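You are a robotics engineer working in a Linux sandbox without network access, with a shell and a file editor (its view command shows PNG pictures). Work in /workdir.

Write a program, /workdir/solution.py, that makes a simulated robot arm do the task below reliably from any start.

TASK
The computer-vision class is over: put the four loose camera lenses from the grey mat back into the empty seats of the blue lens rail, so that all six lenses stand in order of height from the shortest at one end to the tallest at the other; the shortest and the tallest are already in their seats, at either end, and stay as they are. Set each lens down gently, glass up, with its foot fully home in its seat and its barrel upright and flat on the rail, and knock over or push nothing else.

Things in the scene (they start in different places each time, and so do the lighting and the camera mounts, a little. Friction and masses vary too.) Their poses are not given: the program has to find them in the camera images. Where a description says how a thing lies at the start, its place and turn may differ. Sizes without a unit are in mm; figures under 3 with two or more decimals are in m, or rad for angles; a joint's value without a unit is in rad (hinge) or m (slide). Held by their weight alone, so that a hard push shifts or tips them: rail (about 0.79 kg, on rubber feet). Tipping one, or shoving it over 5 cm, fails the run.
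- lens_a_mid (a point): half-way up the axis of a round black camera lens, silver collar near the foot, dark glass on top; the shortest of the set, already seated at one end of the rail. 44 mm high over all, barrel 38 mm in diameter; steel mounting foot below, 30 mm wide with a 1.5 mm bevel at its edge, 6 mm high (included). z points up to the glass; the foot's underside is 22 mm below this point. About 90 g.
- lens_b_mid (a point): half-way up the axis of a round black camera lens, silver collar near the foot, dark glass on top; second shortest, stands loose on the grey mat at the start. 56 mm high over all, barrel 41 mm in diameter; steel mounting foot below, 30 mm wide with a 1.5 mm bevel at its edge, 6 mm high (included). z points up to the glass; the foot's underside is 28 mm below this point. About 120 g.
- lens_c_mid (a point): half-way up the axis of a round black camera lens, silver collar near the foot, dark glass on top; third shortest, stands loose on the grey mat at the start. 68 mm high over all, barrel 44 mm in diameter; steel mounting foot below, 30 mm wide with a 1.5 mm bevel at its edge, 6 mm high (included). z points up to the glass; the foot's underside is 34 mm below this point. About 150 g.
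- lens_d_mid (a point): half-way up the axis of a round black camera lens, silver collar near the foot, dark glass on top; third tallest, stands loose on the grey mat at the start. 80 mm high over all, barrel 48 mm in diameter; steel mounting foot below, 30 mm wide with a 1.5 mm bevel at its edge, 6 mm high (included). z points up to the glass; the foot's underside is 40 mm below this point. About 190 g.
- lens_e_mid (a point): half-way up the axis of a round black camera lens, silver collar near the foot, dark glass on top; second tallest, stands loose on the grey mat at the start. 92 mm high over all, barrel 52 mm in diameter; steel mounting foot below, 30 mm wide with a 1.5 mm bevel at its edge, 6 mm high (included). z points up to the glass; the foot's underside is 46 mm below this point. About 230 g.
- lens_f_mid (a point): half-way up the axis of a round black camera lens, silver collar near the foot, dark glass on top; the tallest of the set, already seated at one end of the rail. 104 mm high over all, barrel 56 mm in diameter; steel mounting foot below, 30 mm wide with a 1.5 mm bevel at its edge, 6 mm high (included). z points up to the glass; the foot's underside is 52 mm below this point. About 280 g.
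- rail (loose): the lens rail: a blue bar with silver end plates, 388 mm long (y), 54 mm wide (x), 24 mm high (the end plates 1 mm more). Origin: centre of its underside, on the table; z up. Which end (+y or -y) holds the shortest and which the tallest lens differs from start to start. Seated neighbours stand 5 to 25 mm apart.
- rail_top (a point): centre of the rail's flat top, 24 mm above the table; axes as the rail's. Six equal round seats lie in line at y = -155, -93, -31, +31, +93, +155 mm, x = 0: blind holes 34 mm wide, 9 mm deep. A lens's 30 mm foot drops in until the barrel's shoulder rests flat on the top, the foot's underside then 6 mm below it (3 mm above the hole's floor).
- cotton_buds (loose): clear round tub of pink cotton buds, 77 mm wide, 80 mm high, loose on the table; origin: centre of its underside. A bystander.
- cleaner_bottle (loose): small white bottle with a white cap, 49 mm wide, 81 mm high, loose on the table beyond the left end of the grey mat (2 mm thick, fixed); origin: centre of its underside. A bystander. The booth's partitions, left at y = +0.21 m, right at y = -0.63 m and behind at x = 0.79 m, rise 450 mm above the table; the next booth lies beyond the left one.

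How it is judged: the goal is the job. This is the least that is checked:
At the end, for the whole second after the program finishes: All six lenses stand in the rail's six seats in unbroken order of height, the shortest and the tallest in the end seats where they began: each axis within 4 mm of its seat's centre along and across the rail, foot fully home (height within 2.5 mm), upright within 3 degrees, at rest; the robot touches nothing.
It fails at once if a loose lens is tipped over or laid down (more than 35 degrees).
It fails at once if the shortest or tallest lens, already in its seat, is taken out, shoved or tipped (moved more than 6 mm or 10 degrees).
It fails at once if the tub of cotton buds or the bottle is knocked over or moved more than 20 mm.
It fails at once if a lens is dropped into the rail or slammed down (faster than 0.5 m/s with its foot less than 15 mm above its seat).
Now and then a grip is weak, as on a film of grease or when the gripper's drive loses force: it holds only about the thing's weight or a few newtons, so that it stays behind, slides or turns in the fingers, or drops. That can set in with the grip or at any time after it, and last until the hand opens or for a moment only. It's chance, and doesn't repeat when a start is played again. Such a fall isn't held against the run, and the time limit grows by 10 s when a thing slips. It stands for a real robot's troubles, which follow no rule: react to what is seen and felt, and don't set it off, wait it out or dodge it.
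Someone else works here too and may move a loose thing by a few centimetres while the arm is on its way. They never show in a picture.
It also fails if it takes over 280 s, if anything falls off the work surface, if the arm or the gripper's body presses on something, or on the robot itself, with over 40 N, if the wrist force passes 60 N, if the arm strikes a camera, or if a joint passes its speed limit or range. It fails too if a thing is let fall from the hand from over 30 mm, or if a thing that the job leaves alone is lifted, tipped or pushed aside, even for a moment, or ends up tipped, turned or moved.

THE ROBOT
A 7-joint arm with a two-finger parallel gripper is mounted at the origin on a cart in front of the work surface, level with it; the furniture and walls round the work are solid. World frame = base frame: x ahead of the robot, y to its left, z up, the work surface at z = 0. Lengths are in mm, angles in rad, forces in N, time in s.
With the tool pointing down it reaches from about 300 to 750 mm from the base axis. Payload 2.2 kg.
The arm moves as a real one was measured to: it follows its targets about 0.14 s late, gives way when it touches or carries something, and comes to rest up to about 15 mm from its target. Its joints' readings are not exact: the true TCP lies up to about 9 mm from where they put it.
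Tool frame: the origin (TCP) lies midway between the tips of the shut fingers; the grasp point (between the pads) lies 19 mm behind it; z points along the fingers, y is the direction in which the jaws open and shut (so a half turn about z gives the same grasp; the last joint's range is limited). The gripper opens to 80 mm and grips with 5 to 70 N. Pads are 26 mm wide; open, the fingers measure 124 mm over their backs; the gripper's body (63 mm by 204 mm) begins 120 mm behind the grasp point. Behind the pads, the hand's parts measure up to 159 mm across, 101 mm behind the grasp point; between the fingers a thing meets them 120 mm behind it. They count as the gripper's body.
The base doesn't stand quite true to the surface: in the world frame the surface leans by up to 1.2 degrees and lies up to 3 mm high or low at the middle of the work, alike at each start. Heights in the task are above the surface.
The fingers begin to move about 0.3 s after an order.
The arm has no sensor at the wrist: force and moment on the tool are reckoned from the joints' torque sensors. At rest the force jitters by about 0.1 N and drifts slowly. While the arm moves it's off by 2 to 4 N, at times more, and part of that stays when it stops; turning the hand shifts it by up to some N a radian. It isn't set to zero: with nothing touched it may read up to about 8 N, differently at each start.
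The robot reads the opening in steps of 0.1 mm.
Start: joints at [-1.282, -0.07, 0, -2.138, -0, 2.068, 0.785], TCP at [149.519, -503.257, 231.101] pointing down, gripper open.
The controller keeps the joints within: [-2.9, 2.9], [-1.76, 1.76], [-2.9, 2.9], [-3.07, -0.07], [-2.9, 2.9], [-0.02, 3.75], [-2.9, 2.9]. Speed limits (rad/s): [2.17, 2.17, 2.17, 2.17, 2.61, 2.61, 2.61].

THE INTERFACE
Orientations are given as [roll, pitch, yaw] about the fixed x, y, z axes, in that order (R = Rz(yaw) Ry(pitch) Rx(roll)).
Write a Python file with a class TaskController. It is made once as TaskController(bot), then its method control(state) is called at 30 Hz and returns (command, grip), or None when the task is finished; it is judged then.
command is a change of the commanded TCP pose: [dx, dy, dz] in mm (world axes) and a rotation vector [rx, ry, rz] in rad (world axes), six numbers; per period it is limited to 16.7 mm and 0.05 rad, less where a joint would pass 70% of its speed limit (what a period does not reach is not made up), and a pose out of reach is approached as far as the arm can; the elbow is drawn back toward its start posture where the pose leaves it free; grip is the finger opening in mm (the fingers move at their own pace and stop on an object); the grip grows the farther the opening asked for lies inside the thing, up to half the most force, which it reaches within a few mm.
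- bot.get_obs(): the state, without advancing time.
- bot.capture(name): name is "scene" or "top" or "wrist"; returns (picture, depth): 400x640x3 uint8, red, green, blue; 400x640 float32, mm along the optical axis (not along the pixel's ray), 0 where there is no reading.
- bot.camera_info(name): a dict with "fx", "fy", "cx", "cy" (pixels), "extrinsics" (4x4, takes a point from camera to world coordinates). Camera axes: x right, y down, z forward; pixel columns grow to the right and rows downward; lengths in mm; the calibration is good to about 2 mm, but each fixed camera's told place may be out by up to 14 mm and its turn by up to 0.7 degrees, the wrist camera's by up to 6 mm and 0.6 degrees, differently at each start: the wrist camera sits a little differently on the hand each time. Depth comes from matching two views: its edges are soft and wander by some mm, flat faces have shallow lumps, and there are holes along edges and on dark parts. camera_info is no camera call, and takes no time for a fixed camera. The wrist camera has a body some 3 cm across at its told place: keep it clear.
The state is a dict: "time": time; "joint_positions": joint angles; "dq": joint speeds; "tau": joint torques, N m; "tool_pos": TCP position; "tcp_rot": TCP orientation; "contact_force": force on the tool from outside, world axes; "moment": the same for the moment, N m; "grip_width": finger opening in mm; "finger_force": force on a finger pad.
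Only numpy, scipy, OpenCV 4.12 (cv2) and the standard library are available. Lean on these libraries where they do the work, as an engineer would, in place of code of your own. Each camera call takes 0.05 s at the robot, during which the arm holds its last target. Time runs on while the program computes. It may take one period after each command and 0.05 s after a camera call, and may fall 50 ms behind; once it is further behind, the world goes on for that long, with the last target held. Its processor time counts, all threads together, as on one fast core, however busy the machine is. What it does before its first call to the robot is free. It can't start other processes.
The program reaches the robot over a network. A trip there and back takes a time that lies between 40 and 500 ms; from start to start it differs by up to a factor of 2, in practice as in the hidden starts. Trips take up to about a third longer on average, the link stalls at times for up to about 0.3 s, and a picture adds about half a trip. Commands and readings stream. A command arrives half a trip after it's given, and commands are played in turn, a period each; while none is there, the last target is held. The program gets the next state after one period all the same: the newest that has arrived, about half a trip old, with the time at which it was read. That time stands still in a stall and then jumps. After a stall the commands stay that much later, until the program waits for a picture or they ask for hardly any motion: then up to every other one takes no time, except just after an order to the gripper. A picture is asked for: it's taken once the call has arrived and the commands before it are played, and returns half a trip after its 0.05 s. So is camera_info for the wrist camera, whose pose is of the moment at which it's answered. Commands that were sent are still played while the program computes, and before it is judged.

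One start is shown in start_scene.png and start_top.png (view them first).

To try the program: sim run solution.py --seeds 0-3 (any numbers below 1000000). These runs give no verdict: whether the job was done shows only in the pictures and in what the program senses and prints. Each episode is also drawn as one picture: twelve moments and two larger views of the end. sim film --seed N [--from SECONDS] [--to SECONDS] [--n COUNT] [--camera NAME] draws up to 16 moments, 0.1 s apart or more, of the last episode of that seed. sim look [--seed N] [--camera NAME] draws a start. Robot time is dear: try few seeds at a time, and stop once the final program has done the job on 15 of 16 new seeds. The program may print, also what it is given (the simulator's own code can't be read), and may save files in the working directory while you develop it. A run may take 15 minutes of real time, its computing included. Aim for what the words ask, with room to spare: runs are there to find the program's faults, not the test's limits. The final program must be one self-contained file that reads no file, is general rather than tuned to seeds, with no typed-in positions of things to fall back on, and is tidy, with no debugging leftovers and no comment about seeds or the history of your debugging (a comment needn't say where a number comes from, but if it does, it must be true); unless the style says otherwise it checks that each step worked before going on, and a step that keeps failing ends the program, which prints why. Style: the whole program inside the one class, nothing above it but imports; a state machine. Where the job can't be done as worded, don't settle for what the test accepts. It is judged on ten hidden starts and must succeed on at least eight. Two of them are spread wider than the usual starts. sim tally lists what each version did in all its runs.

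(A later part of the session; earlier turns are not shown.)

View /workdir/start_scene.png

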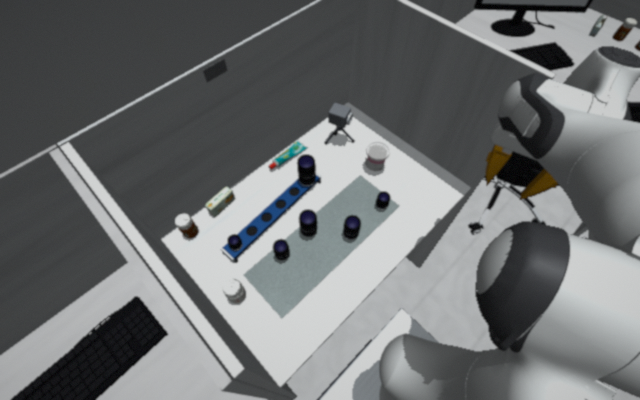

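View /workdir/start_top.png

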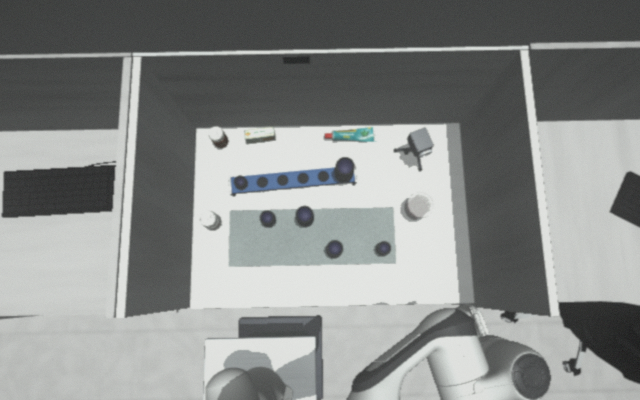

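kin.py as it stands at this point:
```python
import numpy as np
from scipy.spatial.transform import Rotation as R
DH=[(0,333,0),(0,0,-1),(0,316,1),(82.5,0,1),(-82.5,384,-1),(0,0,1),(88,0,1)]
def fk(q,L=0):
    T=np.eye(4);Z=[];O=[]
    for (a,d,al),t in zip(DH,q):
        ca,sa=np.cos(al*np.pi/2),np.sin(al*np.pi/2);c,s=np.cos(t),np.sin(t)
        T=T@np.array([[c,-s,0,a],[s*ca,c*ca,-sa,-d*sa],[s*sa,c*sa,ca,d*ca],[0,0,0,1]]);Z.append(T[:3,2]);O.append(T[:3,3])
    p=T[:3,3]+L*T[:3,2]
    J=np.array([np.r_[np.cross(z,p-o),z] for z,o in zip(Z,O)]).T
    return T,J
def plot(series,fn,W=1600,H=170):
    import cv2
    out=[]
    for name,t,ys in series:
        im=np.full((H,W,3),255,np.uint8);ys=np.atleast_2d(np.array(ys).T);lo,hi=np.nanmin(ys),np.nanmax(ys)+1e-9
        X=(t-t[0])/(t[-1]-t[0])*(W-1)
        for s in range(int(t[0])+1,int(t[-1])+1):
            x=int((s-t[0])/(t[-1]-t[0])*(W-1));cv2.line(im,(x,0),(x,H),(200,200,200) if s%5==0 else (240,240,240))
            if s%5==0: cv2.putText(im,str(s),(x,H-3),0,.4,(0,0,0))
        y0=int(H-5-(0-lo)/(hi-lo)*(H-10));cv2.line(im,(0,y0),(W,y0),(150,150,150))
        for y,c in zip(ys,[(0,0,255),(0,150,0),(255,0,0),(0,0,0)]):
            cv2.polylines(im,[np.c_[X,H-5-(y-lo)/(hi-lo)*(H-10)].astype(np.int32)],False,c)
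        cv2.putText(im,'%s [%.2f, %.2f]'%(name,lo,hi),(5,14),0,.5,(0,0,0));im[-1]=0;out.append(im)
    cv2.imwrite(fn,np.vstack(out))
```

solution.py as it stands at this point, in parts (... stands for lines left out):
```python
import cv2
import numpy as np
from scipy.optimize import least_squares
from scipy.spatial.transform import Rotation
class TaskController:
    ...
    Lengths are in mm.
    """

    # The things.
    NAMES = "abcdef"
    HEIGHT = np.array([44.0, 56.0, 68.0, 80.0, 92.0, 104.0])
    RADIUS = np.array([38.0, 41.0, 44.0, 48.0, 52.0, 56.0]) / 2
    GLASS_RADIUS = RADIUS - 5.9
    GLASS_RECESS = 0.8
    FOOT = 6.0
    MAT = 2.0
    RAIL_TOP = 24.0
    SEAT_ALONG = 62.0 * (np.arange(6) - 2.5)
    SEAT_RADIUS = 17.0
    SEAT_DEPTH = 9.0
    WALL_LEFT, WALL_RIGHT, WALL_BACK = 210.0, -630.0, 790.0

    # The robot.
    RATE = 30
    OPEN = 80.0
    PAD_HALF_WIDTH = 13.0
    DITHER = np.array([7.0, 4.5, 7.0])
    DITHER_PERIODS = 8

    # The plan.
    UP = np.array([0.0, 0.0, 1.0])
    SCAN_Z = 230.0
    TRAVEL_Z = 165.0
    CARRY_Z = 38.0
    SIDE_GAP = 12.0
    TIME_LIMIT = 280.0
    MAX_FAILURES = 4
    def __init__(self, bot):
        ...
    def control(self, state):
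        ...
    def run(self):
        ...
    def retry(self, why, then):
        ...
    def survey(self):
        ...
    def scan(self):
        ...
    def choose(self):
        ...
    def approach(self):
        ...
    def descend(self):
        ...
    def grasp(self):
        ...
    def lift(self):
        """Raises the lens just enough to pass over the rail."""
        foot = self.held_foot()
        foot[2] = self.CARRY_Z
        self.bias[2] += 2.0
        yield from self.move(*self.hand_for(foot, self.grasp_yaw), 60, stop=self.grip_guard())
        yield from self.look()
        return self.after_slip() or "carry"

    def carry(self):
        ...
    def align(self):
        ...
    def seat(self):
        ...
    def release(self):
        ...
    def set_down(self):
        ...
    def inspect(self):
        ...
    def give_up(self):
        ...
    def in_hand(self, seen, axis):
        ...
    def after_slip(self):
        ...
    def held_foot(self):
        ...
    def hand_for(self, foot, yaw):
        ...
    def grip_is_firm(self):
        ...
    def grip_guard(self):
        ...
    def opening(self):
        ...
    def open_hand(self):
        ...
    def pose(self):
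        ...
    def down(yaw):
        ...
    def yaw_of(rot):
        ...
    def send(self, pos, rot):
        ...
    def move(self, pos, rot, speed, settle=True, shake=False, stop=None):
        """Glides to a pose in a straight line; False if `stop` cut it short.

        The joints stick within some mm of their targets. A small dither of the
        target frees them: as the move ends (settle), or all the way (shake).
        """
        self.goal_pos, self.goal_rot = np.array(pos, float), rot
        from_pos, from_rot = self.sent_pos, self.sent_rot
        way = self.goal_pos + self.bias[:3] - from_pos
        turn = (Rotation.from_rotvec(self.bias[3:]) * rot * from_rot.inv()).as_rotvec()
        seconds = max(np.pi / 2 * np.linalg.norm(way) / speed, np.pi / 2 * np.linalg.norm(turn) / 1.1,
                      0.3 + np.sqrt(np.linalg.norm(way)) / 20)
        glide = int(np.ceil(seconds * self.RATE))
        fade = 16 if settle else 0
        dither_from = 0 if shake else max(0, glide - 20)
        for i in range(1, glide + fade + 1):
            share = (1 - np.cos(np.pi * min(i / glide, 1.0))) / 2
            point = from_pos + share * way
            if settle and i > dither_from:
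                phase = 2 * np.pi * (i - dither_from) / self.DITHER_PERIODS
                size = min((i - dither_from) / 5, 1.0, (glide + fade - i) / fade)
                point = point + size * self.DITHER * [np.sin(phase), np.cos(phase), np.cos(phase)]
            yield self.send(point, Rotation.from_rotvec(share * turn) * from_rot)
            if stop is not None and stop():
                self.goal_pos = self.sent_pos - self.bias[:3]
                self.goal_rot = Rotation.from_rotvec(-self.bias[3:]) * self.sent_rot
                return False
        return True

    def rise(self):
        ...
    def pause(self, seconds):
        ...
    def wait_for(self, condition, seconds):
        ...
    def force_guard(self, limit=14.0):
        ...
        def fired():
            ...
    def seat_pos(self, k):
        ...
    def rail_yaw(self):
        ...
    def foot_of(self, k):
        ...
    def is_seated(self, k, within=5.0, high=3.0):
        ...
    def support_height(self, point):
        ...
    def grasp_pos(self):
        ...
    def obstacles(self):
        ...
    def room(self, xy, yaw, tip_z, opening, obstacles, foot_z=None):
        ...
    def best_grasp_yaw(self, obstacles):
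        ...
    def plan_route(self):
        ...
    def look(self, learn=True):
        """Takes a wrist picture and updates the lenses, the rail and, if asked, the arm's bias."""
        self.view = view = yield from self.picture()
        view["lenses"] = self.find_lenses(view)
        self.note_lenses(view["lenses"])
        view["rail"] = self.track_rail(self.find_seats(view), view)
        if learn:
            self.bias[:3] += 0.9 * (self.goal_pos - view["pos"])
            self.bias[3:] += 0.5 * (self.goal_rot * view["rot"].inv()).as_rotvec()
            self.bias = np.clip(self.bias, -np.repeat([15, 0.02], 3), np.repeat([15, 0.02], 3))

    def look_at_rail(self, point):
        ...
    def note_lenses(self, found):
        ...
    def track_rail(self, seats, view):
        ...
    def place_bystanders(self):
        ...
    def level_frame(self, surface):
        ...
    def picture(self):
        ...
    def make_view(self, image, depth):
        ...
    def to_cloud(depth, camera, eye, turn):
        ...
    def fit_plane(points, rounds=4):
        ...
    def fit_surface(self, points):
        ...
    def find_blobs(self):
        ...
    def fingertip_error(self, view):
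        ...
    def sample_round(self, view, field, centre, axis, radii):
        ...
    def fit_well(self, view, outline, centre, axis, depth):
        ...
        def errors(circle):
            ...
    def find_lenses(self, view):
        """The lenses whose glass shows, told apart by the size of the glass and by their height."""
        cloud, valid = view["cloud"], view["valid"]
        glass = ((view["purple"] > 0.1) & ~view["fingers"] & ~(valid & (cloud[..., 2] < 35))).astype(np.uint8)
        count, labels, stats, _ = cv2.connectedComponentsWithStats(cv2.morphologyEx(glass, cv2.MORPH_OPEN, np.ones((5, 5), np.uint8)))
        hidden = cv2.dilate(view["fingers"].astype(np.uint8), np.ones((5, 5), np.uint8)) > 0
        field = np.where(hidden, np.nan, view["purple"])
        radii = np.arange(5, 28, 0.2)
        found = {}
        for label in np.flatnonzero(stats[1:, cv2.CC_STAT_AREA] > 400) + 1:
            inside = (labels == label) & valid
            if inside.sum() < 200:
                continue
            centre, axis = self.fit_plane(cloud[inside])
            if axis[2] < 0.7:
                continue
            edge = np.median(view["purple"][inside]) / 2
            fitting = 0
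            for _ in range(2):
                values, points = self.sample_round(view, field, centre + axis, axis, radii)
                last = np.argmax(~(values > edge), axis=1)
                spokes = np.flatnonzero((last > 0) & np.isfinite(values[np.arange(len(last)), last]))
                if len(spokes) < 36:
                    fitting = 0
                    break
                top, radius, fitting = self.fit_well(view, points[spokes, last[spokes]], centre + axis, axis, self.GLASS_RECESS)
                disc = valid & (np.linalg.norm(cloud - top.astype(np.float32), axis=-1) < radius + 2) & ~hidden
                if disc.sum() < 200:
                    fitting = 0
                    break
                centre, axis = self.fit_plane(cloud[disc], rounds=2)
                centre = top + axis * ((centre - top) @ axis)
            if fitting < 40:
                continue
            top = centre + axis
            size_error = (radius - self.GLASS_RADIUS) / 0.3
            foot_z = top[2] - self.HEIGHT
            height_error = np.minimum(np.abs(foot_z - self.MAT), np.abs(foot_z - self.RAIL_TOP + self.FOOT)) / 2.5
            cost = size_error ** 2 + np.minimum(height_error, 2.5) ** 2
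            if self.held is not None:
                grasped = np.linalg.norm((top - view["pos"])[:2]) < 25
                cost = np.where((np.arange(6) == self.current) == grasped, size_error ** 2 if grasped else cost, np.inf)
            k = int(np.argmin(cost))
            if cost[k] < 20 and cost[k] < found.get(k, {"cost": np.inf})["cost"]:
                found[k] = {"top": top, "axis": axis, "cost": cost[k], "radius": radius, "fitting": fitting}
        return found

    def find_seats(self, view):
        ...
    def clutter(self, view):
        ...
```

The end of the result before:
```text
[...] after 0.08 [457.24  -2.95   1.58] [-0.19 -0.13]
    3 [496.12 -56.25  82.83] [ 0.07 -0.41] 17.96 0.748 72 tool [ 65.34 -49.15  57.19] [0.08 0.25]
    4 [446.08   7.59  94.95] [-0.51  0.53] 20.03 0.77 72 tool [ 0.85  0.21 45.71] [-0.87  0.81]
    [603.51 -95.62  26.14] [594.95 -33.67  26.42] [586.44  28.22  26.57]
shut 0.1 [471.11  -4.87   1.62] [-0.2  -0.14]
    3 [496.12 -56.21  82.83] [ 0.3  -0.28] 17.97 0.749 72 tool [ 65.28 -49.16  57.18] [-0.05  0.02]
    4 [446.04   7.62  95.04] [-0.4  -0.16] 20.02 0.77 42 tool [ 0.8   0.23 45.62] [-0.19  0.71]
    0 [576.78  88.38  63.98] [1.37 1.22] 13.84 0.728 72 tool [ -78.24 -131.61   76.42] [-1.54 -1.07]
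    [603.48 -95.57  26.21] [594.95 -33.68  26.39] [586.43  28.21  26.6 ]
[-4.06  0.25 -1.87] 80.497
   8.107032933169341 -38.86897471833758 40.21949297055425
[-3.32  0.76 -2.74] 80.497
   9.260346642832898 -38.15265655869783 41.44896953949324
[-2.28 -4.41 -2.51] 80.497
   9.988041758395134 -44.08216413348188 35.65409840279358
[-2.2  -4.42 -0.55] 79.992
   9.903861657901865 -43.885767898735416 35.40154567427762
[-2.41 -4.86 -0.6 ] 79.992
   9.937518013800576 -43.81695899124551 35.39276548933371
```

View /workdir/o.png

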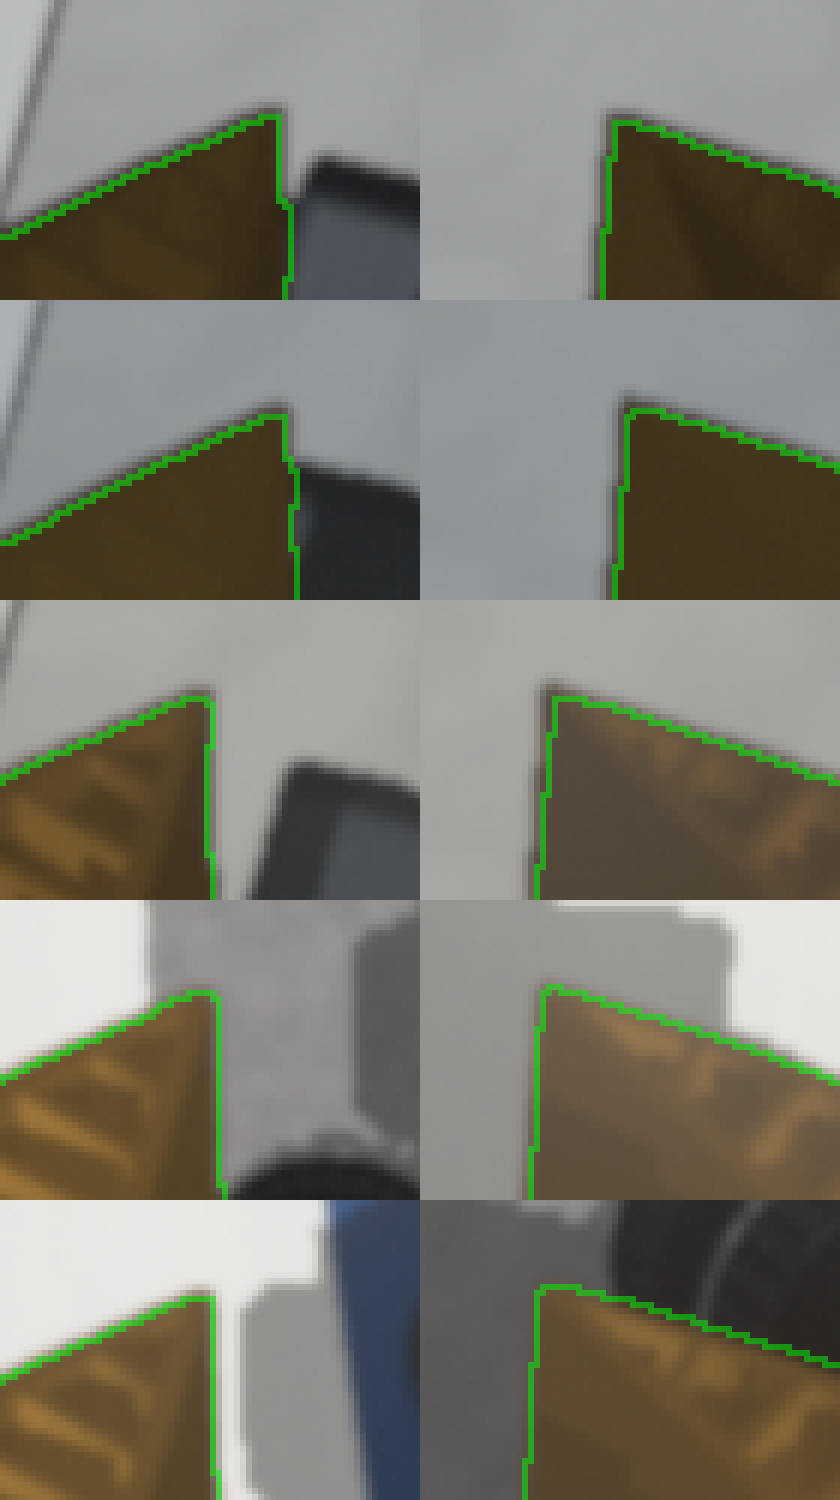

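```bash
cd /workdir; python3 - <<'E'
s=open('solution.py').read()
s=s.replace("RADIUS - 5.9","RADIUS - 6.0").replace("self.GLASS_RADIUS) / 0.3","self.GLASS_RADIUS) / 0.45").replace("np.minimum(height_error, 2.5)","np.minimum(height_error, 3.5)")
open('solution.py','w').write(s)
E
cat > devtail.py <<'E'

import pickle,time,os,traceback
np.set_printoptions(suppress=True,precision=1,linewidth=200)
Base=TaskController
class TaskController(Base):
    def __init__(s,bot):
        s.pics=[];s.log=[];s.lines=[];s.name='';s.id='%d_%d'%(time.time()%100000,os.getpid());print('id',s.id)
        s.f=open('d/r%s.txt'%s.id,'w',buffering=1);s.pf=open('d/r%s.pkl'%s.id,'wb')
        for n in 'survey scan choose approach descend grasp lift carry align seat release set_down inspect give_up'.split()+EXTRA:
            def w(f=getattr(s,n),n=n):
                s.name=n;s.P('== %s %s'%(n,s.current));return (yield from f())
            setattr(s,n,w)
        Base.__init__(s,bot)
    def P(s,*a): print('%.1f'%s.state['time'],*a,file=s.f)
    def retry(s,why,then): s.P('RETRY',why,then);return Base.retry(s,why,then)
    def control(s,st):
        try: r=Base.control(s,st)
        except Exception: traceback.print_exc(file=s.f);raise
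        s.log.append((s.name,st,s.sent_pos,s.pose()[0],s.grip))
        if r is None: s.flush()
        return r
    def flush(s): pickle.dump(('log',s.log),s.pf);s.log=[];s.pf.flush()
    def make_view(s,image,depth):
        pickle.dump(('pic',s.name,image,depth,s.state,dict(mount=s.mount,level=s.level,origin=s.origin,wrist=s.wrist,held=s.held,current=s.current,rail_centre=s.rail_centre,rail_axis=s.rail_axis)),s.pf);s.flush()
        return Base.make_view(s,image,depth)
    def fingertip_error(s,v):
        e=Base.fingertip_error(s,v);s.P('tips',e);return e
    def find_lenses(s,v):
        L=Base.find_lenses(s,v)
        if s.name=='scan':
            for k,l in L.items(): s.P('   ',k,l['top'],'r%.1f'%(l['radius']-s.GLASS_RADIUS[k]),l['fitting'])
        return L
    def find_seats(s,v):
        s.ns=Base.find_seats(s,v);return s.ns
    def plan_route(s):
        r=Base.plan_route(s);s.P('route',s.held_foot(),r and [(a,round(float(np.degrees(b)))) for a,b in r]);return r
    def look(s,learn=True):
        c0=s.seat_pos(s.current or 0)
        yield from Base.look(s,learn)
        v=s.view;k=s.current;t=''
        if k in v['lenses']:
            l=v['lenses'][k];t='tool %s ax %s'%(v['rot'].inv().apply(l['top']-v['pos']),np.degrees(v['rot'].inv().apply(l['axis'])[:2]))
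        if s.held is not None: t+=' miss %s'%(s.held_foot()-s.seat_pos(k))
        if s.name in('choose','inspect'): t=' '.join('%d:%s'%(j,l['top']-s.seat_pos(j)-s.UP*(s.HEIGHT[j]-6)) for j,l in v['lenses'].items() if j in s.marks)
        s.P('  err',v['pos']-s.goal_pos,np.degrees((v['rot']*s.goal_rot.inv()).as_rotvec()),'L',''.join(map(str,v['lenses'])),'S',len(s.ns),'drail',s.seat_pos(k or 0)-c0,t,'w%.1f f%.0f'%(s.state['grip_width'],s.state['finger_force']),'F',s.state['contact_force'])
EXTRA=[]
E
cat > dev.sh <<'E'
cat solution.py devtail.py > dev.py; sim run dev.py --seeds $1
E
sh dev.sh 0; cat $(ls -t d/r*.txt|head -1)
```

```text
seed 0: stopped at 102.09 s: the program stopped with an error, or used up its computing time (102.09 s, 1.65 s of it while the program computed)
  peaks (forces smoothed over 0.04 s; joint_speed as a share of its limit): {'wrist_N': 6.74, 'joint_speed': 0.48}
  printed:
    Traceback (most recent call last):
      File "/workdir/dev.py", line 854, in control
        try: r=Base.control(s,st)
               ~~~~~~~~~~~~^^^^^^
      File "/workdir/dev.py", line 77, in control
        command = next(self.steps, None)
      File "/workdir/dev.py", line 92, in run
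        name = yield from states[name]()
               ^^^^^^^^^^^^^^^^^^^^^^^^^
      File "/workdir/dev.py", line 848, in w
        s.name=n;s.P('== %s %s'%(n,s.current));return (yield from f())
                                                       ^^^^^^^^^^^^^^
      File "/workdir/dev.py", line 194, in descend
        yield from self.look()
      File "/workdir/dev.py", line 876, in look
        yield from Base.look(s,learn)
      File "/workdir/dev.py", line 568, in look
        self.view = view = yield from self.picture()
                           ^^^^^^^^^^^^^^^^^^^^^^^^^
      File "/workdir/dev.py", line 644, in picture
        return self.make_view(image, depth)
               ~~~~~~~~~~~~~~^^^^^^^^^^^^^^
      File "/workdir/dev.py", line 861, in make_view
        pickle.dump(('pic',s.name,image,depth,s.state,dict(mount=s.mount,level=s.level,origin=s.origin,wrist=s.wrist,held=s.held,current=s.current,rail_centre=s.rail_centre,rail_axis=s.rail_axis)),s.pf);s.flush()
        ~~~~~~~~~~~^^^^^^^^^^^^^^^^^^^^^^^^^^^^^^^^^^^^^^^^^^^^^^^^^^^^^^^^^^^^^^^^^^^^^^^^^^^^^^^^^^^^^^^^^^^^^^^^^^^^^^^^^^^^^^^^^^^^^^^^^^^^^^^^^^^^^^^^^^^^^^^^^^^^^^^^^^^^^^^^^^^^^^^^^^^^^^^^^^^^^^^
    OSError: [Errno 27] File too large
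    id 20351_1268
seed 0 drawn, picture: /workdir/pics/film_6_0.png
1 run
0.0 == survey None
6.8 tips [-3.2  1.2 -0.8]
6.8 == scan None
9.0     4 [437.8  33.2  94.4] r0.6 72
10.7     0 [659.8 -63.9  62. ] r0.7 72
10.7     3 [ 406.  -171.1   81.1] r0.7 72
12.8     3 [ 405.  -171.9   81.1] r0.5 72
12.8     1 [ 400.9 -311.9   57.2] r0.7 72
12.8     5 [ 613.8 -370.5  121.8] r0.6 72
14.7     1 [ 400.6 -312.1   56.9] r0.5 72
14.7     2 [ 486.3 -334.5   68.9] r0.3 72
14.7     5 [ 613.3 -370.1  120.9] r0.6 72
14.7 == choose None
17.1   err [-2.4 -0.1 -4. ] [-0.8  0.2  1.1] L 125 S 2 drail [-0.3 -1.   0.4] 5:[ 0.1  0.6 -0.8] w80.0 f0 F [ -6.  -13.4  -3.5]
17.1 == approach 4
21.5   err [ 6.4 -1.8 -1.9] [0.3 0.7 0.3] L 4 S 0 drail [0. 0. 0.] tool [ 6.6 -6.1 68.3] ax [-1.3 -0.7] w80.0 f0 F [ -6.3 -13.3  -1.5]
21.5 == descend 4
23.9   err [-4.7  2.4  5.4] [ 0.9 -0.1 -0.2] L 4 S 0 drail [0. 0. 0.] tool [-1.2  5.  20.5] ax [0.2 0.1] w76.0 f0 F [ -6.8 -15.   -2.6]
25.8   err [-2.4 -0.1  0.3] [ 0.4 -0.2 -0.1] L 4 S 0 drail [0. 0. 0.] tool [ 0.2  2.3 15.3] ax [-0.3  0.4] w76.0 f0 F [ -5.4 -14.7  -1.3]
28.9   err [ 1.  -0.1  0.1] [ 0.1  0.  -0.2] L 4 S 0 drail [0. 0. 0.] tool [  0.9  -1.1 -44.9] ax [-0.9  0.1] w76.0 f0 F [ -5.  -13.6  -2.4]
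28.9 == grasp 4
31.1   err [ 1.  -0.1  0.1] [ 0.1  0.  -0.2] L 4 S 0 drail [0. 0. 0.] tool [  1.   -0.4 -45. ] ax [-0.9  0.3] w49.6 f35 F [ -4.6 -14.4  -1.6]
31.1 == lift 4
33.7   err [ 3.1  1.  -8.5] [ 0.2  0.3 -0.1] L 4 S 0 drail [0. 0. 0.] tool [  1.   -0.3 -44.9] ax [-0.9  0.5] miss [-179.9  352.3    5.6] w49.6 f23 F [ -6.4 -13.8  -3. ]
33.7 == carry 4
33.7 route [442.4  42.3  29.5] [(array([442.4,  42.3,  38. ]), 82), (array([ 533.3, -127.4,   38. ]), 82), (array([ 624.2, -297.1,   38. ]), 82)]
35.8   err [ 0.5  0.2 -1.1] [ 0.1  0.2 -0. ] L 4 S 0 drail [0. 0. 0.] tool [  1.   -0.3 -44.9] ax [-1.   0.8] miss [-179.5  352.6   13. ] w49.6 f23 F [ -6.5 -15.2  -5.1]
39.7   err [-5.7  0.7  5.5] [-1.2 -0.4 -0.7] L 4 S 2 drail [3.4 2.7 1.7] tool [  1.   -0.3 -44.8] ax [-0.8  0.5] miss [-97.8 179.6  18. ] w49.6 f23 F [ -6.5 -12.4  -3.8]
43.7   err [ 0.4  0.4 -0.7] [-0.8  0.1 -0.4] L 42 S 2 drail [-1.8 -1.2 -0.6] tool [  1.   -0.3 -44.7] ax [-0.9  0.6] miss [ 0.5 11.1 12.4] w49.6 f23 F [ -7.  -13.6  -4.3]
43.7 == align 4
45.9   err [-0.2  0.9  0.2] [-0.2  0.1 -0.3] L 42 S 1 drail [-0.1 -0.2 -0.1] tool [  1.   -0.3 -44.7] ax [-0.7  0.6] miss [-0.2  0.9  6.3] w49.6 f23 F [ -6.9 -14.6  -5. ]
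47.9   err [ 2.  -0.1 -0.5] [ 0.  -0.1 -0.3] L 42 S 1 drail [-0.1 -0.2 -0. ] tool [  1.   -0.3 -44.7] ax [-0.5  0.6] miss [2.1 0.1 5.5] w49.6 f23 F [ -6.3 -14.   -4. ]
49.8   err [ 2.  -0.1 -1.1] [ 0.2 -0.1 -0.2] L 42 S 1 drail [-0. -0. -0.] tool [  1.   -0.3 -44.7] ax [-0.6  0.5] miss [2.1 0.  4.9] w49.6 f23 F [ -5.9 -14.2  -4.2]
51.9   err [ 1.7  0.1 -1.5] [ 0.4 -0.1 -0.1] L 42 S 1 drail [ 0. -0.  0.] tool [  1.   -0.2 -44.7] ax [-1.   0.5] miss [1.8 0.4 4.5] w49.6 f23 F [ -6.1 -14.1  -5.5]
53.8   err [ 1.5  0.4 -1.2] [ 0.5 -0.2 -0.1] L 42 S 1 drail [-0. -0. -0.] tool [  1.   -0.2 -44.7] ax [-0.9  0.7] miss [1.7 0.8 4.8] w49.6 f23 F [ -6.  -14.3  -3.9]
53.8 == seat 4
56.6   err [-1.3  1.7  4.3] [ 0.5 -0.1  0. ] L 42 S 1 drail [ 0.   0.2 -0.1] tool [  1.1  -0.3 -44.7] ax [-0.6  0.5] miss [-1.2  1.9 -6.6] w49.6 f23 F [ -5.9 -15.4  -2.9]
56.6 == release 4
59.1 == choose 4
61.0   err [-1.5 -0.5  5.8] [ 0.4 -0.7  0.6] L 4125 S 2 drail [-0.9 -1.3 -0.2] 4:[-1.8  1.4 -0.9] 5:[-0.   1.  -0.9] w80.0 f0 F [ -5.7 -15.3  -3. ]
61.0 == approach 3
64.3   err [ 1.6 -2.4  0.2] [0.7 0.5 1. ] L 31 S 0 drail [0. 0. 0.] tool [ 3.6 -0.5 84.9] ax [-0.6 -0.3] w80.0 f0 F [ -6.  -15.9  -2.7]
64.3 == descend 3
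66.8   err [-3.7  1.6  4.7] [ 0.2 -0.2  0.4] L 3 S 0 drail [0. 0. 0.] tool [ 0.4  4.2 19.6] ax [-0.6  0.3] w72.0 f0 F [ -4.6 -14.2  -2.4]
68.7   err [-1.5  0.4  0.2] [ 0.  -0.2  0.2] L 3 S 0 drail [0. 0. 0.] tool [-0.   1.5 15.2] ax [-0.8  0.4] w72.0 f0 F [ -6.4 -15.3  -1.6]
71.5   err [ 0.2 -0.3  0.5] [-0.1  0.   0. ] L 3 S 0 drail [0. 0. 0.] tool [  1.2  -0.1 -44.4] ax [-1.   0.5] w72.0 f0 F [ -6.5 -15.9  -1.9]
71.5 == grasp 3
73.6   err [ 0.2 -0.4  0.6] [-0.1  0.   0. ] L 3 S 0 drail [0. 0. 0.] tool [  1.3  -0.4 -44.5] ax [-1.   0.4] w44.9 f35 F [ -6.6 -16.1  -1.4]
73.6 == lift 3
76.3   err [ 2.9 -0.7 -8. ] [0.2 0.2 0. ] L 3 S 0 drail [0. 0. 0.] tool [  1.2  -0.4 -44.4] ax [-1.   0.3] miss [-222.5   81.4    5.5] w44.9 f35 F [ -6.1 -14.7  -4.2]
76.3 == carry 3
76.3 route [ 409.5 -167.3   30. ] [(array([ 409.5, -167.3,   38. ]), 82), (array([ 521.4, -203.6,   38. ]), 82), (array([ 633.4, -239.8,   38. ]), 82)]
78.2   err [ 0.5 -0.1 -0.9] [0.1 0.1 0. ] L 3 S 0 drail [0. 0. 0.] tool [  1.2  -0.4 -44.4] ax [-1.   0.3] miss [-222.1   81.4   12.6] w44.9 f35 F [ -5.7 -13.9  -4.7]
81.3   err [-5.   2.4  4.9] [-0.1 -0.5  0.1] L 3 S 3 drail [2.3 2.7 0.3] tool [  1.3  -0.4 -44.4] ax [-1.   0.5] miss [-117.5   44.8   18.2] w44.9 f35 F [ -6.8 -14.   -4.6]
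84.3   err [-0.4  0.3 -0.1] [-0.1 -0.2  0.2] L 3 S 2 drail [-0.5 -1.2  0.8] tool [  1.3  -0.4 -44.4] ax [-1.1  0.4] miss [-0.7  7.7 12.4] w44.9 f35 F [ -6.5 -13.2  -4.8]
84.3 == align 3
86.1   err [-0.  -0.2 -0. ] [-0.3  0.2 -0.3] L 3 S 1 drail [ 0.   0.  -0.1] tool [  1.3  -0.4 -44.3] ax [-0.8  0.2] miss [-0.1 -0.4  6. ] w44.9 f35 F [ -6.1 -14.7  -5.6]
86.1 == seat 3
88.9   err [ 1.2 -0.5  4. ] [-0.3  0.5 -0.3] L 3 S 1 drail [ 0.1  0.1 -0.1] tool [  1.2  -0.4 -44.4] ax [-1.2  0.2] miss [ 0.8 -0.8 -7. ] w44.9 f35 F [ -7.7 -12.9  -0.7]
88.9 == release 3
91.5 == choose 3
93.6   err [ 5.  -5.2 -0.1] [-0.8 -0.1  0. ] L 341 S 2 drail [-1.  -1.5 -0.2] 3:[ 0.7 -1.  -1. ] 4:[-1.8  2.  -1.1] w80.0 f0 F [ -6.1 -14.8  -3.1]
93.6 == approach 2
96.3   err [ 2.8 -1.7  0.1] [-0.3  0.9 -1.1] L 12 S 0 drail [0. 0. 0.] tool [ 3.3 -1.2 97.4] ax [-0.8 -0.6] w80.0 f0 F [ -0.9 -16.7  -3.3]
96.3 == descend 2
98.9   err [-4.5  3.6  3.2] [-0.4  0.4 -0.2] L 12 S 0 drail [0. 0. 0.] tool [-4.1  3.8 18. ] ax [-0.7 -0.2] w68.0 f0 F [  0.5 -15.4  -2. ]
Traceback (most recent call last):
  File "/workdir/dev.py", line 854, in control
    try: r=Base.control(s,st)
           ~~~~~~~~~~~~^^^^^^
  File "/workdir/dev.py", line 77, in control
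    command = next(self.steps, None)
  File "/workdir/dev.py", line 92, in run
    name = yield from states[name]()
           ^^^^^^^^^^^^^^^^^^^^^^^^^
  File "/workdir/dev.py", line 848, in w
    s.name=n;s.P('== %s %s'%(n,s.current));return (yield from f())
                                                   ^^^^^^^^^^^^^^
  File "/workdir/dev.py", line 194, in descend
    yield from self.look()
  File "/workdir/dev.py", line 876, in look
    yield from Base.look(s,learn)
  File "/workdir/dev.py", line 568, in look
    self.view = view = yield from self.picture()
                       ^^^^^^^^^^^^^^^^^^^^^^^^^
  File "/workdir/dev.py", line 644, in picture
    return self.make_view(image, depth)
           ~~~~~~~~~~~~~~^^^^^^^^^^^^^^
  File "/workdir/dev.py", line 861, in make_view
    pickle.dump(('pic',s.name,image,depth,s.state,dict(mount=s.mount,level=s.level,origin=s.origin,wrist=s.wrist,held=s.held,current=s.current,rail_centre=s.rail_centre,rail_axis=s.rail_axis)),s.pf);s.flush()
    ~~~~~~~~~~~^^^^^^^^^^^^^^^^^^^^^^^^^^^^^^^^^^^^^^^^^^^^^^^^^^^^^^^^^^^^^^^^^^^^^^^^^^^^^^^^^^^^^^^^^^^^^^^^^^^^^^^^^^^^^^^^^^^^^^^^^^^^^^^^^^^^^^^^^^^^^^^^^^^^^^^^^^^^^^^^^^^^^^^^^^^^^^^^^^^^^^^
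OSError: [Errno 27] File too large
```

```bash
cd /workdir; cat > a.py <<'E'
from kin import *
import pickle,glob,os
f=open(max(glob.glob('d/r*.pkl'),key=os.path.getmtime),'rb');log=[]
try:
    while 1:
        r=pickle.load(f)
        if r[0]=='log':log+=r[1]
except Exception as e:pass
L=[l for l in log if 43.6<l[1]['time']<57];t=np.array([l[1]['time'] for l in L]);q=np.array([l[1]['joint_positions'] for l in L])
S=np.array([l[2] for l in L]);P=np.array([l[3] for l in L])
plot([('xyz'[i],t,np.c_[S[:,i],P[:,i]]) for i in range(3)]+[('q%d'%(i+1),t,1000*(q[:,i]-q[0,i])) for i in range(6)]+[('ff',np.array([l[1]['time'] for l in log]),[l[1]['finger_force'] for l in log])],'o.png',H=150)
E
python3 a.py
```

View /workdir/o.png

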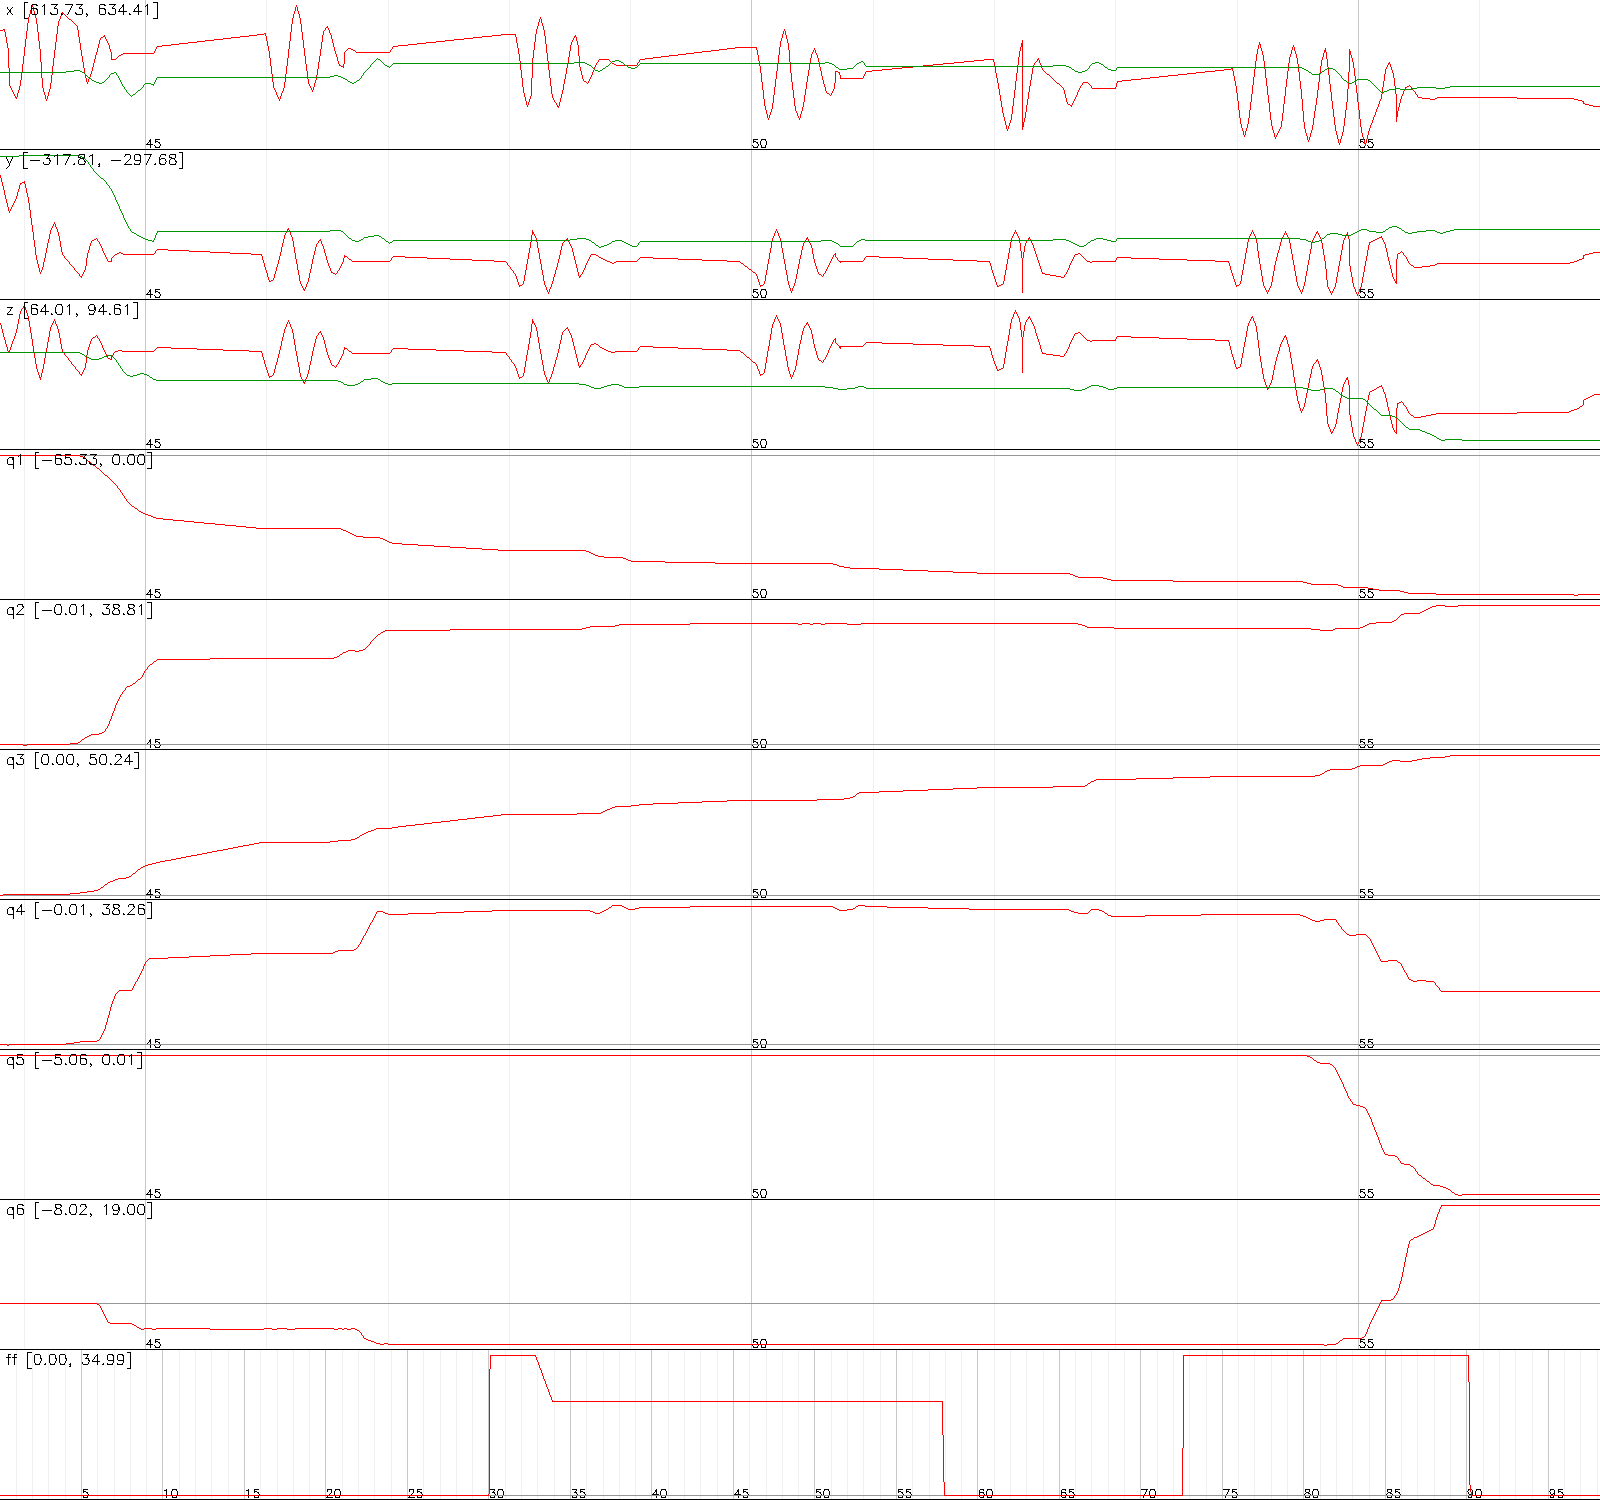

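```bash
cd /workdir; python3 - <<'E'
s=open('probe2.py').read()
s=s[:s.index('    def main')]+'''    def go(s,p,V,v=130,shake=False):
        A,B,N,hold,fade=V; r=R.from_rotvec(s.b[3:])*s.R0; p0=s.p.copy(); r0=s.r; d=np.array(p)+s.b[:3]-p0; w=(r*r0.inv()).as_rotvec()
        g=int(30*max(1.57*np.linalg.norm(d)/v,0.3+np.linalg.norm(d)**.5/20)); f0=0 if shake else max(0,g-14); end=g+hold+fade; P=[]
        for i in range(1,end+1):
            k=(1-np.cos(np.pi*min(i/g,1)))/2; ph=2*np.pi*(i-f0)/N; a=max(0,min((i-f0)/4,1,(end-i)/fade))
            q=p0+k*d+a*A*np.array([np.sin(ph),.55*np.cos(ph),np.cos(ph)]); rr=R.from_rotvec(k*w+a*B*np.array([np.sin(ph),np.cos(ph),0]))*r0
            c=np.r_[q-s.p,(rr*s.r.inv()).as_rotvec()]; s.p=q; s.r=rr; yield c; P.append(s.st['tool_pos'])
        for i in range(22): yield np.zeros(6); P.append(s.st['tool_pos'])
        e=np.r_[s.st['tool_pos']-p,(R.from_euler('xyz',s.st['tcp_rot'])*s.R0.inv()).as_rotvec()]
        print('  ',e[:3].round(1),np.degrees(e[3:5]).round(1),'ripple',np.ptp(P[g+18:],axis=0).round(1)); s.b-=e*[.9,.9,.9,.5,.5,.5]
    def main(s):
        Y=np.pi/2; s.R0=R.from_euler('xyz',[np.pi,0,Y])
        yield from s.move([450,-180,200],Y)
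        for V in [(9,0,8,4,24),(7,.02,8,4,24),(7,-.02,8,4,24),(11,.02,6,4,24),(11,-.02,6,4,24),(12,0,6,4,24)]:
            print(V); s.b=np.zeros(6)
            yield from s.move([520,-200,170],Y)
            yield from s.go([630,-290,170],V); yield from s.go([630,-300,162],V);yield from s.go([632,-300,162],V);yield from s.go([630,-302,162],V)
            yield from s.go([630,-302,145],V,20,True)
'''
open('probe3.py','w').write(s)
E
sim run probe3.py --seeds 0
```

```text
seed 0: ran (88.31 s)
  peaks (forces smoothed over 0.04 s; joint_speed as a share of its limit): {'wrist_N': 2.31, 'joint_speed': 0.39}
  printed:
    (9, 0, 8, 4, 24)
       [-0.3  3.4 -2.5] [ 0.5 -0.4] ripple [5.1 4.6 2.9]
       [-0.  -0.3 -0.4] [-0.   0.1] ripple [3.  4.6 2.8]
       [ 1.1 -1.1 -0.6] [-0.2  0.1] ripple [3.2 0.8 2.5]
       [ 1.3 -1.1 -1.5] [-0.3  0.3] ripple [1.4 0.4 1.4]
       [-1.2 -0.1  0.4] [-0.2  0.4] ripple [1.6 0.7 1.2]
    (7, 0.02, 8, 4, 24)
       [-2.   2.1 -1.8] [-0.4  0.2] ripple [5.6 3.4 2.6]
       [ 0.5 -0.2 -0.4] [-0.3  0.2] ripple [3.7 3.2 2.3]
       [ 0.5 -0.3 -0.5] [-0.1  0.1] ripple [4.4 3.5 4.9]
       [ 1.6 -0.8 -1.5] [0. 0.] ripple [3.6 2.2 2.6]
       [0.1 0.5 0.7] [ 0.1 -0.1] ripple [3.5 3.6 3.1]
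    (7, -0.02, 8, 4, 24)
       [-2.2  3.  -3.3] [-0.1  0.1] ripple [3.9 2.8 1.6]
       [ 0.4 -0.5 -0.8] [-0.2  0.2] ripple [2.3 4.  1. ]
       [ 1.4 -1.  -0.6] [-0.1  0.1] ripple [2.6 1.8 1.9]
       [ 2.3 -1.1 -0.2] [-0.1  0. ] ripple [1.8 1.2 1.3]
       [ 0.5 -0.3 -0.1] [0. 0.] ripple [2.1 1.  1.9]
    (11, 0.02, 6, 4, 24)
       [-6.   2.4 -4.1] [-0.6 -0.1] ripple [3.6 4.7 2. ]
       [-4.1 -0.6 -2.3] [-0.9 -0.2] ripple [2.2 5.1 3. ]
       [-2.8 -2.  -2.4] [-0.8 -0.3] ripple [1.9 1.5 1.3]
       [-0.9 -2.  -2.5] [-0.8 -0.2] ripple [2.1 1.9 1.2]
       [-1.7 -2.2  0.7] [-0.7 -0.2] ripple [1.7 1.6 2.1]
    (11, -0.02, 6, 4, 24)
       [-15.3  -2.1  -9.2] [-1.9 -0.9] ripple [3.4 3.4 1.7]
       [-4.6 -1.   0.2] [-1.3 -0.3] ripple [4.1 1.8 1.5]
       [-0.  -0.5 -0. ] [-0.5 -0.1] ripple [3.2 1.4 2.4]
       [ 1.1 -0.7 -0.9] [-0.1 -0. ] ripple [1.5 0.7 1.3]
       [ 1.   0.4 -0.2] [ 0.1 -0. ] ripple [2.4 1.7 2.4]
    (12, 0, 6, 4, 24)
       [-17.6  -0.2  -7.9] [-1.6 -1.1] ripple [4.3 4.2 1.9]
       [-7.4 -1.8 -1.3] [-1.3 -0.4] ripple [4.  2.8 4.4]
       [-4.3 -1.1 -0. ] [-0.9  0. ] ripple [2.3 0.7 1.7]
       [-1.5 -1.7 -0.2] [-0.7  0.2] ripple [3.  1.6 3. ]
       [ 0.6 -0.1  1.9] [-0.5  0.3] ripple [1.9 0.6 1.4]
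seed 0 drawn, picture: /workdir/pics/film_7_0.png
1 run
```

```bash
cd /workdir; rm d/r*; df -h . | tail -1; python3 - <<'E'
s=open('solution.py').read()
s=s.replace("DITHER = np.array([7.0, 4.5, 7.0])","DITHER = np.array([7.0, 4.0, 7.0, 0.015, 0.015, 0.0])")
a=s.index("        fade = 16 if settle");b=s.index("            if stop is not None")
s=s[:a]+'''        fade = 3 * self.DITHER_PERIODS
        end = glide + (fade + 3 if settle else 0)
        dither_from = 0 if shake else max(0, glide - 14)
        for i in range(1, end + 1):
            offset = (1 - np.cos(np.pi * min(i / glide, 1.0))) / 2 * np.r_[way, turn]
            if settle and i > dither_from:
                phase = 2 * np.pi * (i - dither_from) / self.DITHER_PERIODS
                sin, cos = np.sin(phase), np.cos(phase)
                offset += min((i - dither_from) / 4, 1.0, (end - i) / fade) * self.DITHER * [sin, cos, cos, sin, cos, 0]
            yield self.send(from_pos + offset[:3], Rotation.from_rotvec(offset[3:]) * from_rot)
'''+s[b:]
s=s.replace("-np.repeat([15, 0.02], 3), np.repeat([15, 0.02], 3))","-np.repeat([30, 0.05], 3), np.repeat([30, 0.05], 3))").replace("self.bias[2] += 2.0","self.bias[2] += 4.0")
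open('solution.py','w').write(s)
s=open('devtail.py').read()
s=s.replace("pickle.dump(('pic',s.name,image,depth,","pickle.dump(('pic',s.name,image,(depth*10).astype(np.uint16),").replace("rail_axis=s.rail_axis)),s.pf)","rail_axis=s.rail_axis)),open('d/v%s_%05.1f.pkl'%(s.id,s.state['time']),'wb'))")
s=s.replace(",'F',s.state['contact_force'])",",'b',s.bias[:3])")
open('devtail.py','w').write(s)
E
sh dev.sh 0-3
```

```text
/dev/vda        252G  2.0G   80G   3% /
seed 0: ran (179.92 s, 2.69 s of it while the program computed)
  peaks (forces smoothed over 0.04 s; joint_speed as a share of its limit): {'wrist_N': 6.84, 'joint_speed': 0.47}
  printed:
    id 20622_1371
    178 s: all six lenses are home, in order of height
seed 1: ran (163.88 s, 2.65 s of it while the program computed)
  peaks (forces smoothed over 0.04 s; joint_speed as a share of its limit): {'wrist_N': 8.69, 'joint_speed': 0.41}
  printed:
    id 20622_1373
    162 s: all six lenses are home, in order of height
seed 2: ran (152.53 s, 2.54 s of it while the program computed)
  peaks (forces smoothed over 0.04 s; joint_speed as a share of its limit): {'wrist_N': 8.55, 'joint_speed': 0.37}; upsets: ['lens_b was moved 19 mm at 20.2 s']
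  printed:
    id 20622_1376
    33 s: lens e: something changed on the way
    151 s: all six lenses are home, in order of height
seed 3: ran (195.68 s, 3.02 s of it while the program computed)
  peaks (forces smoothed over 0.04 s; joint_speed as a share of its limit): {'wrist_N': 8.35, 'joint_speed': 0.41}; upsets: ['lens_b was moved 25 mm at 8.3 s']
  printed:
    id 20622_1375
    153 s: lens b: the grip is not firm
    194 s: all six lenses are home, in order of height
seed 0 drawn, picture: /workdir/pics/film_11_0.png
seed 1 drawn, picture: /workdir/pics/film_11_1.png
seed 2 drawn, picture: /workdir/pics/film_11_2.png
seed 3 drawn, picture: /workdir/pics/film_11_3.png
4 run
```

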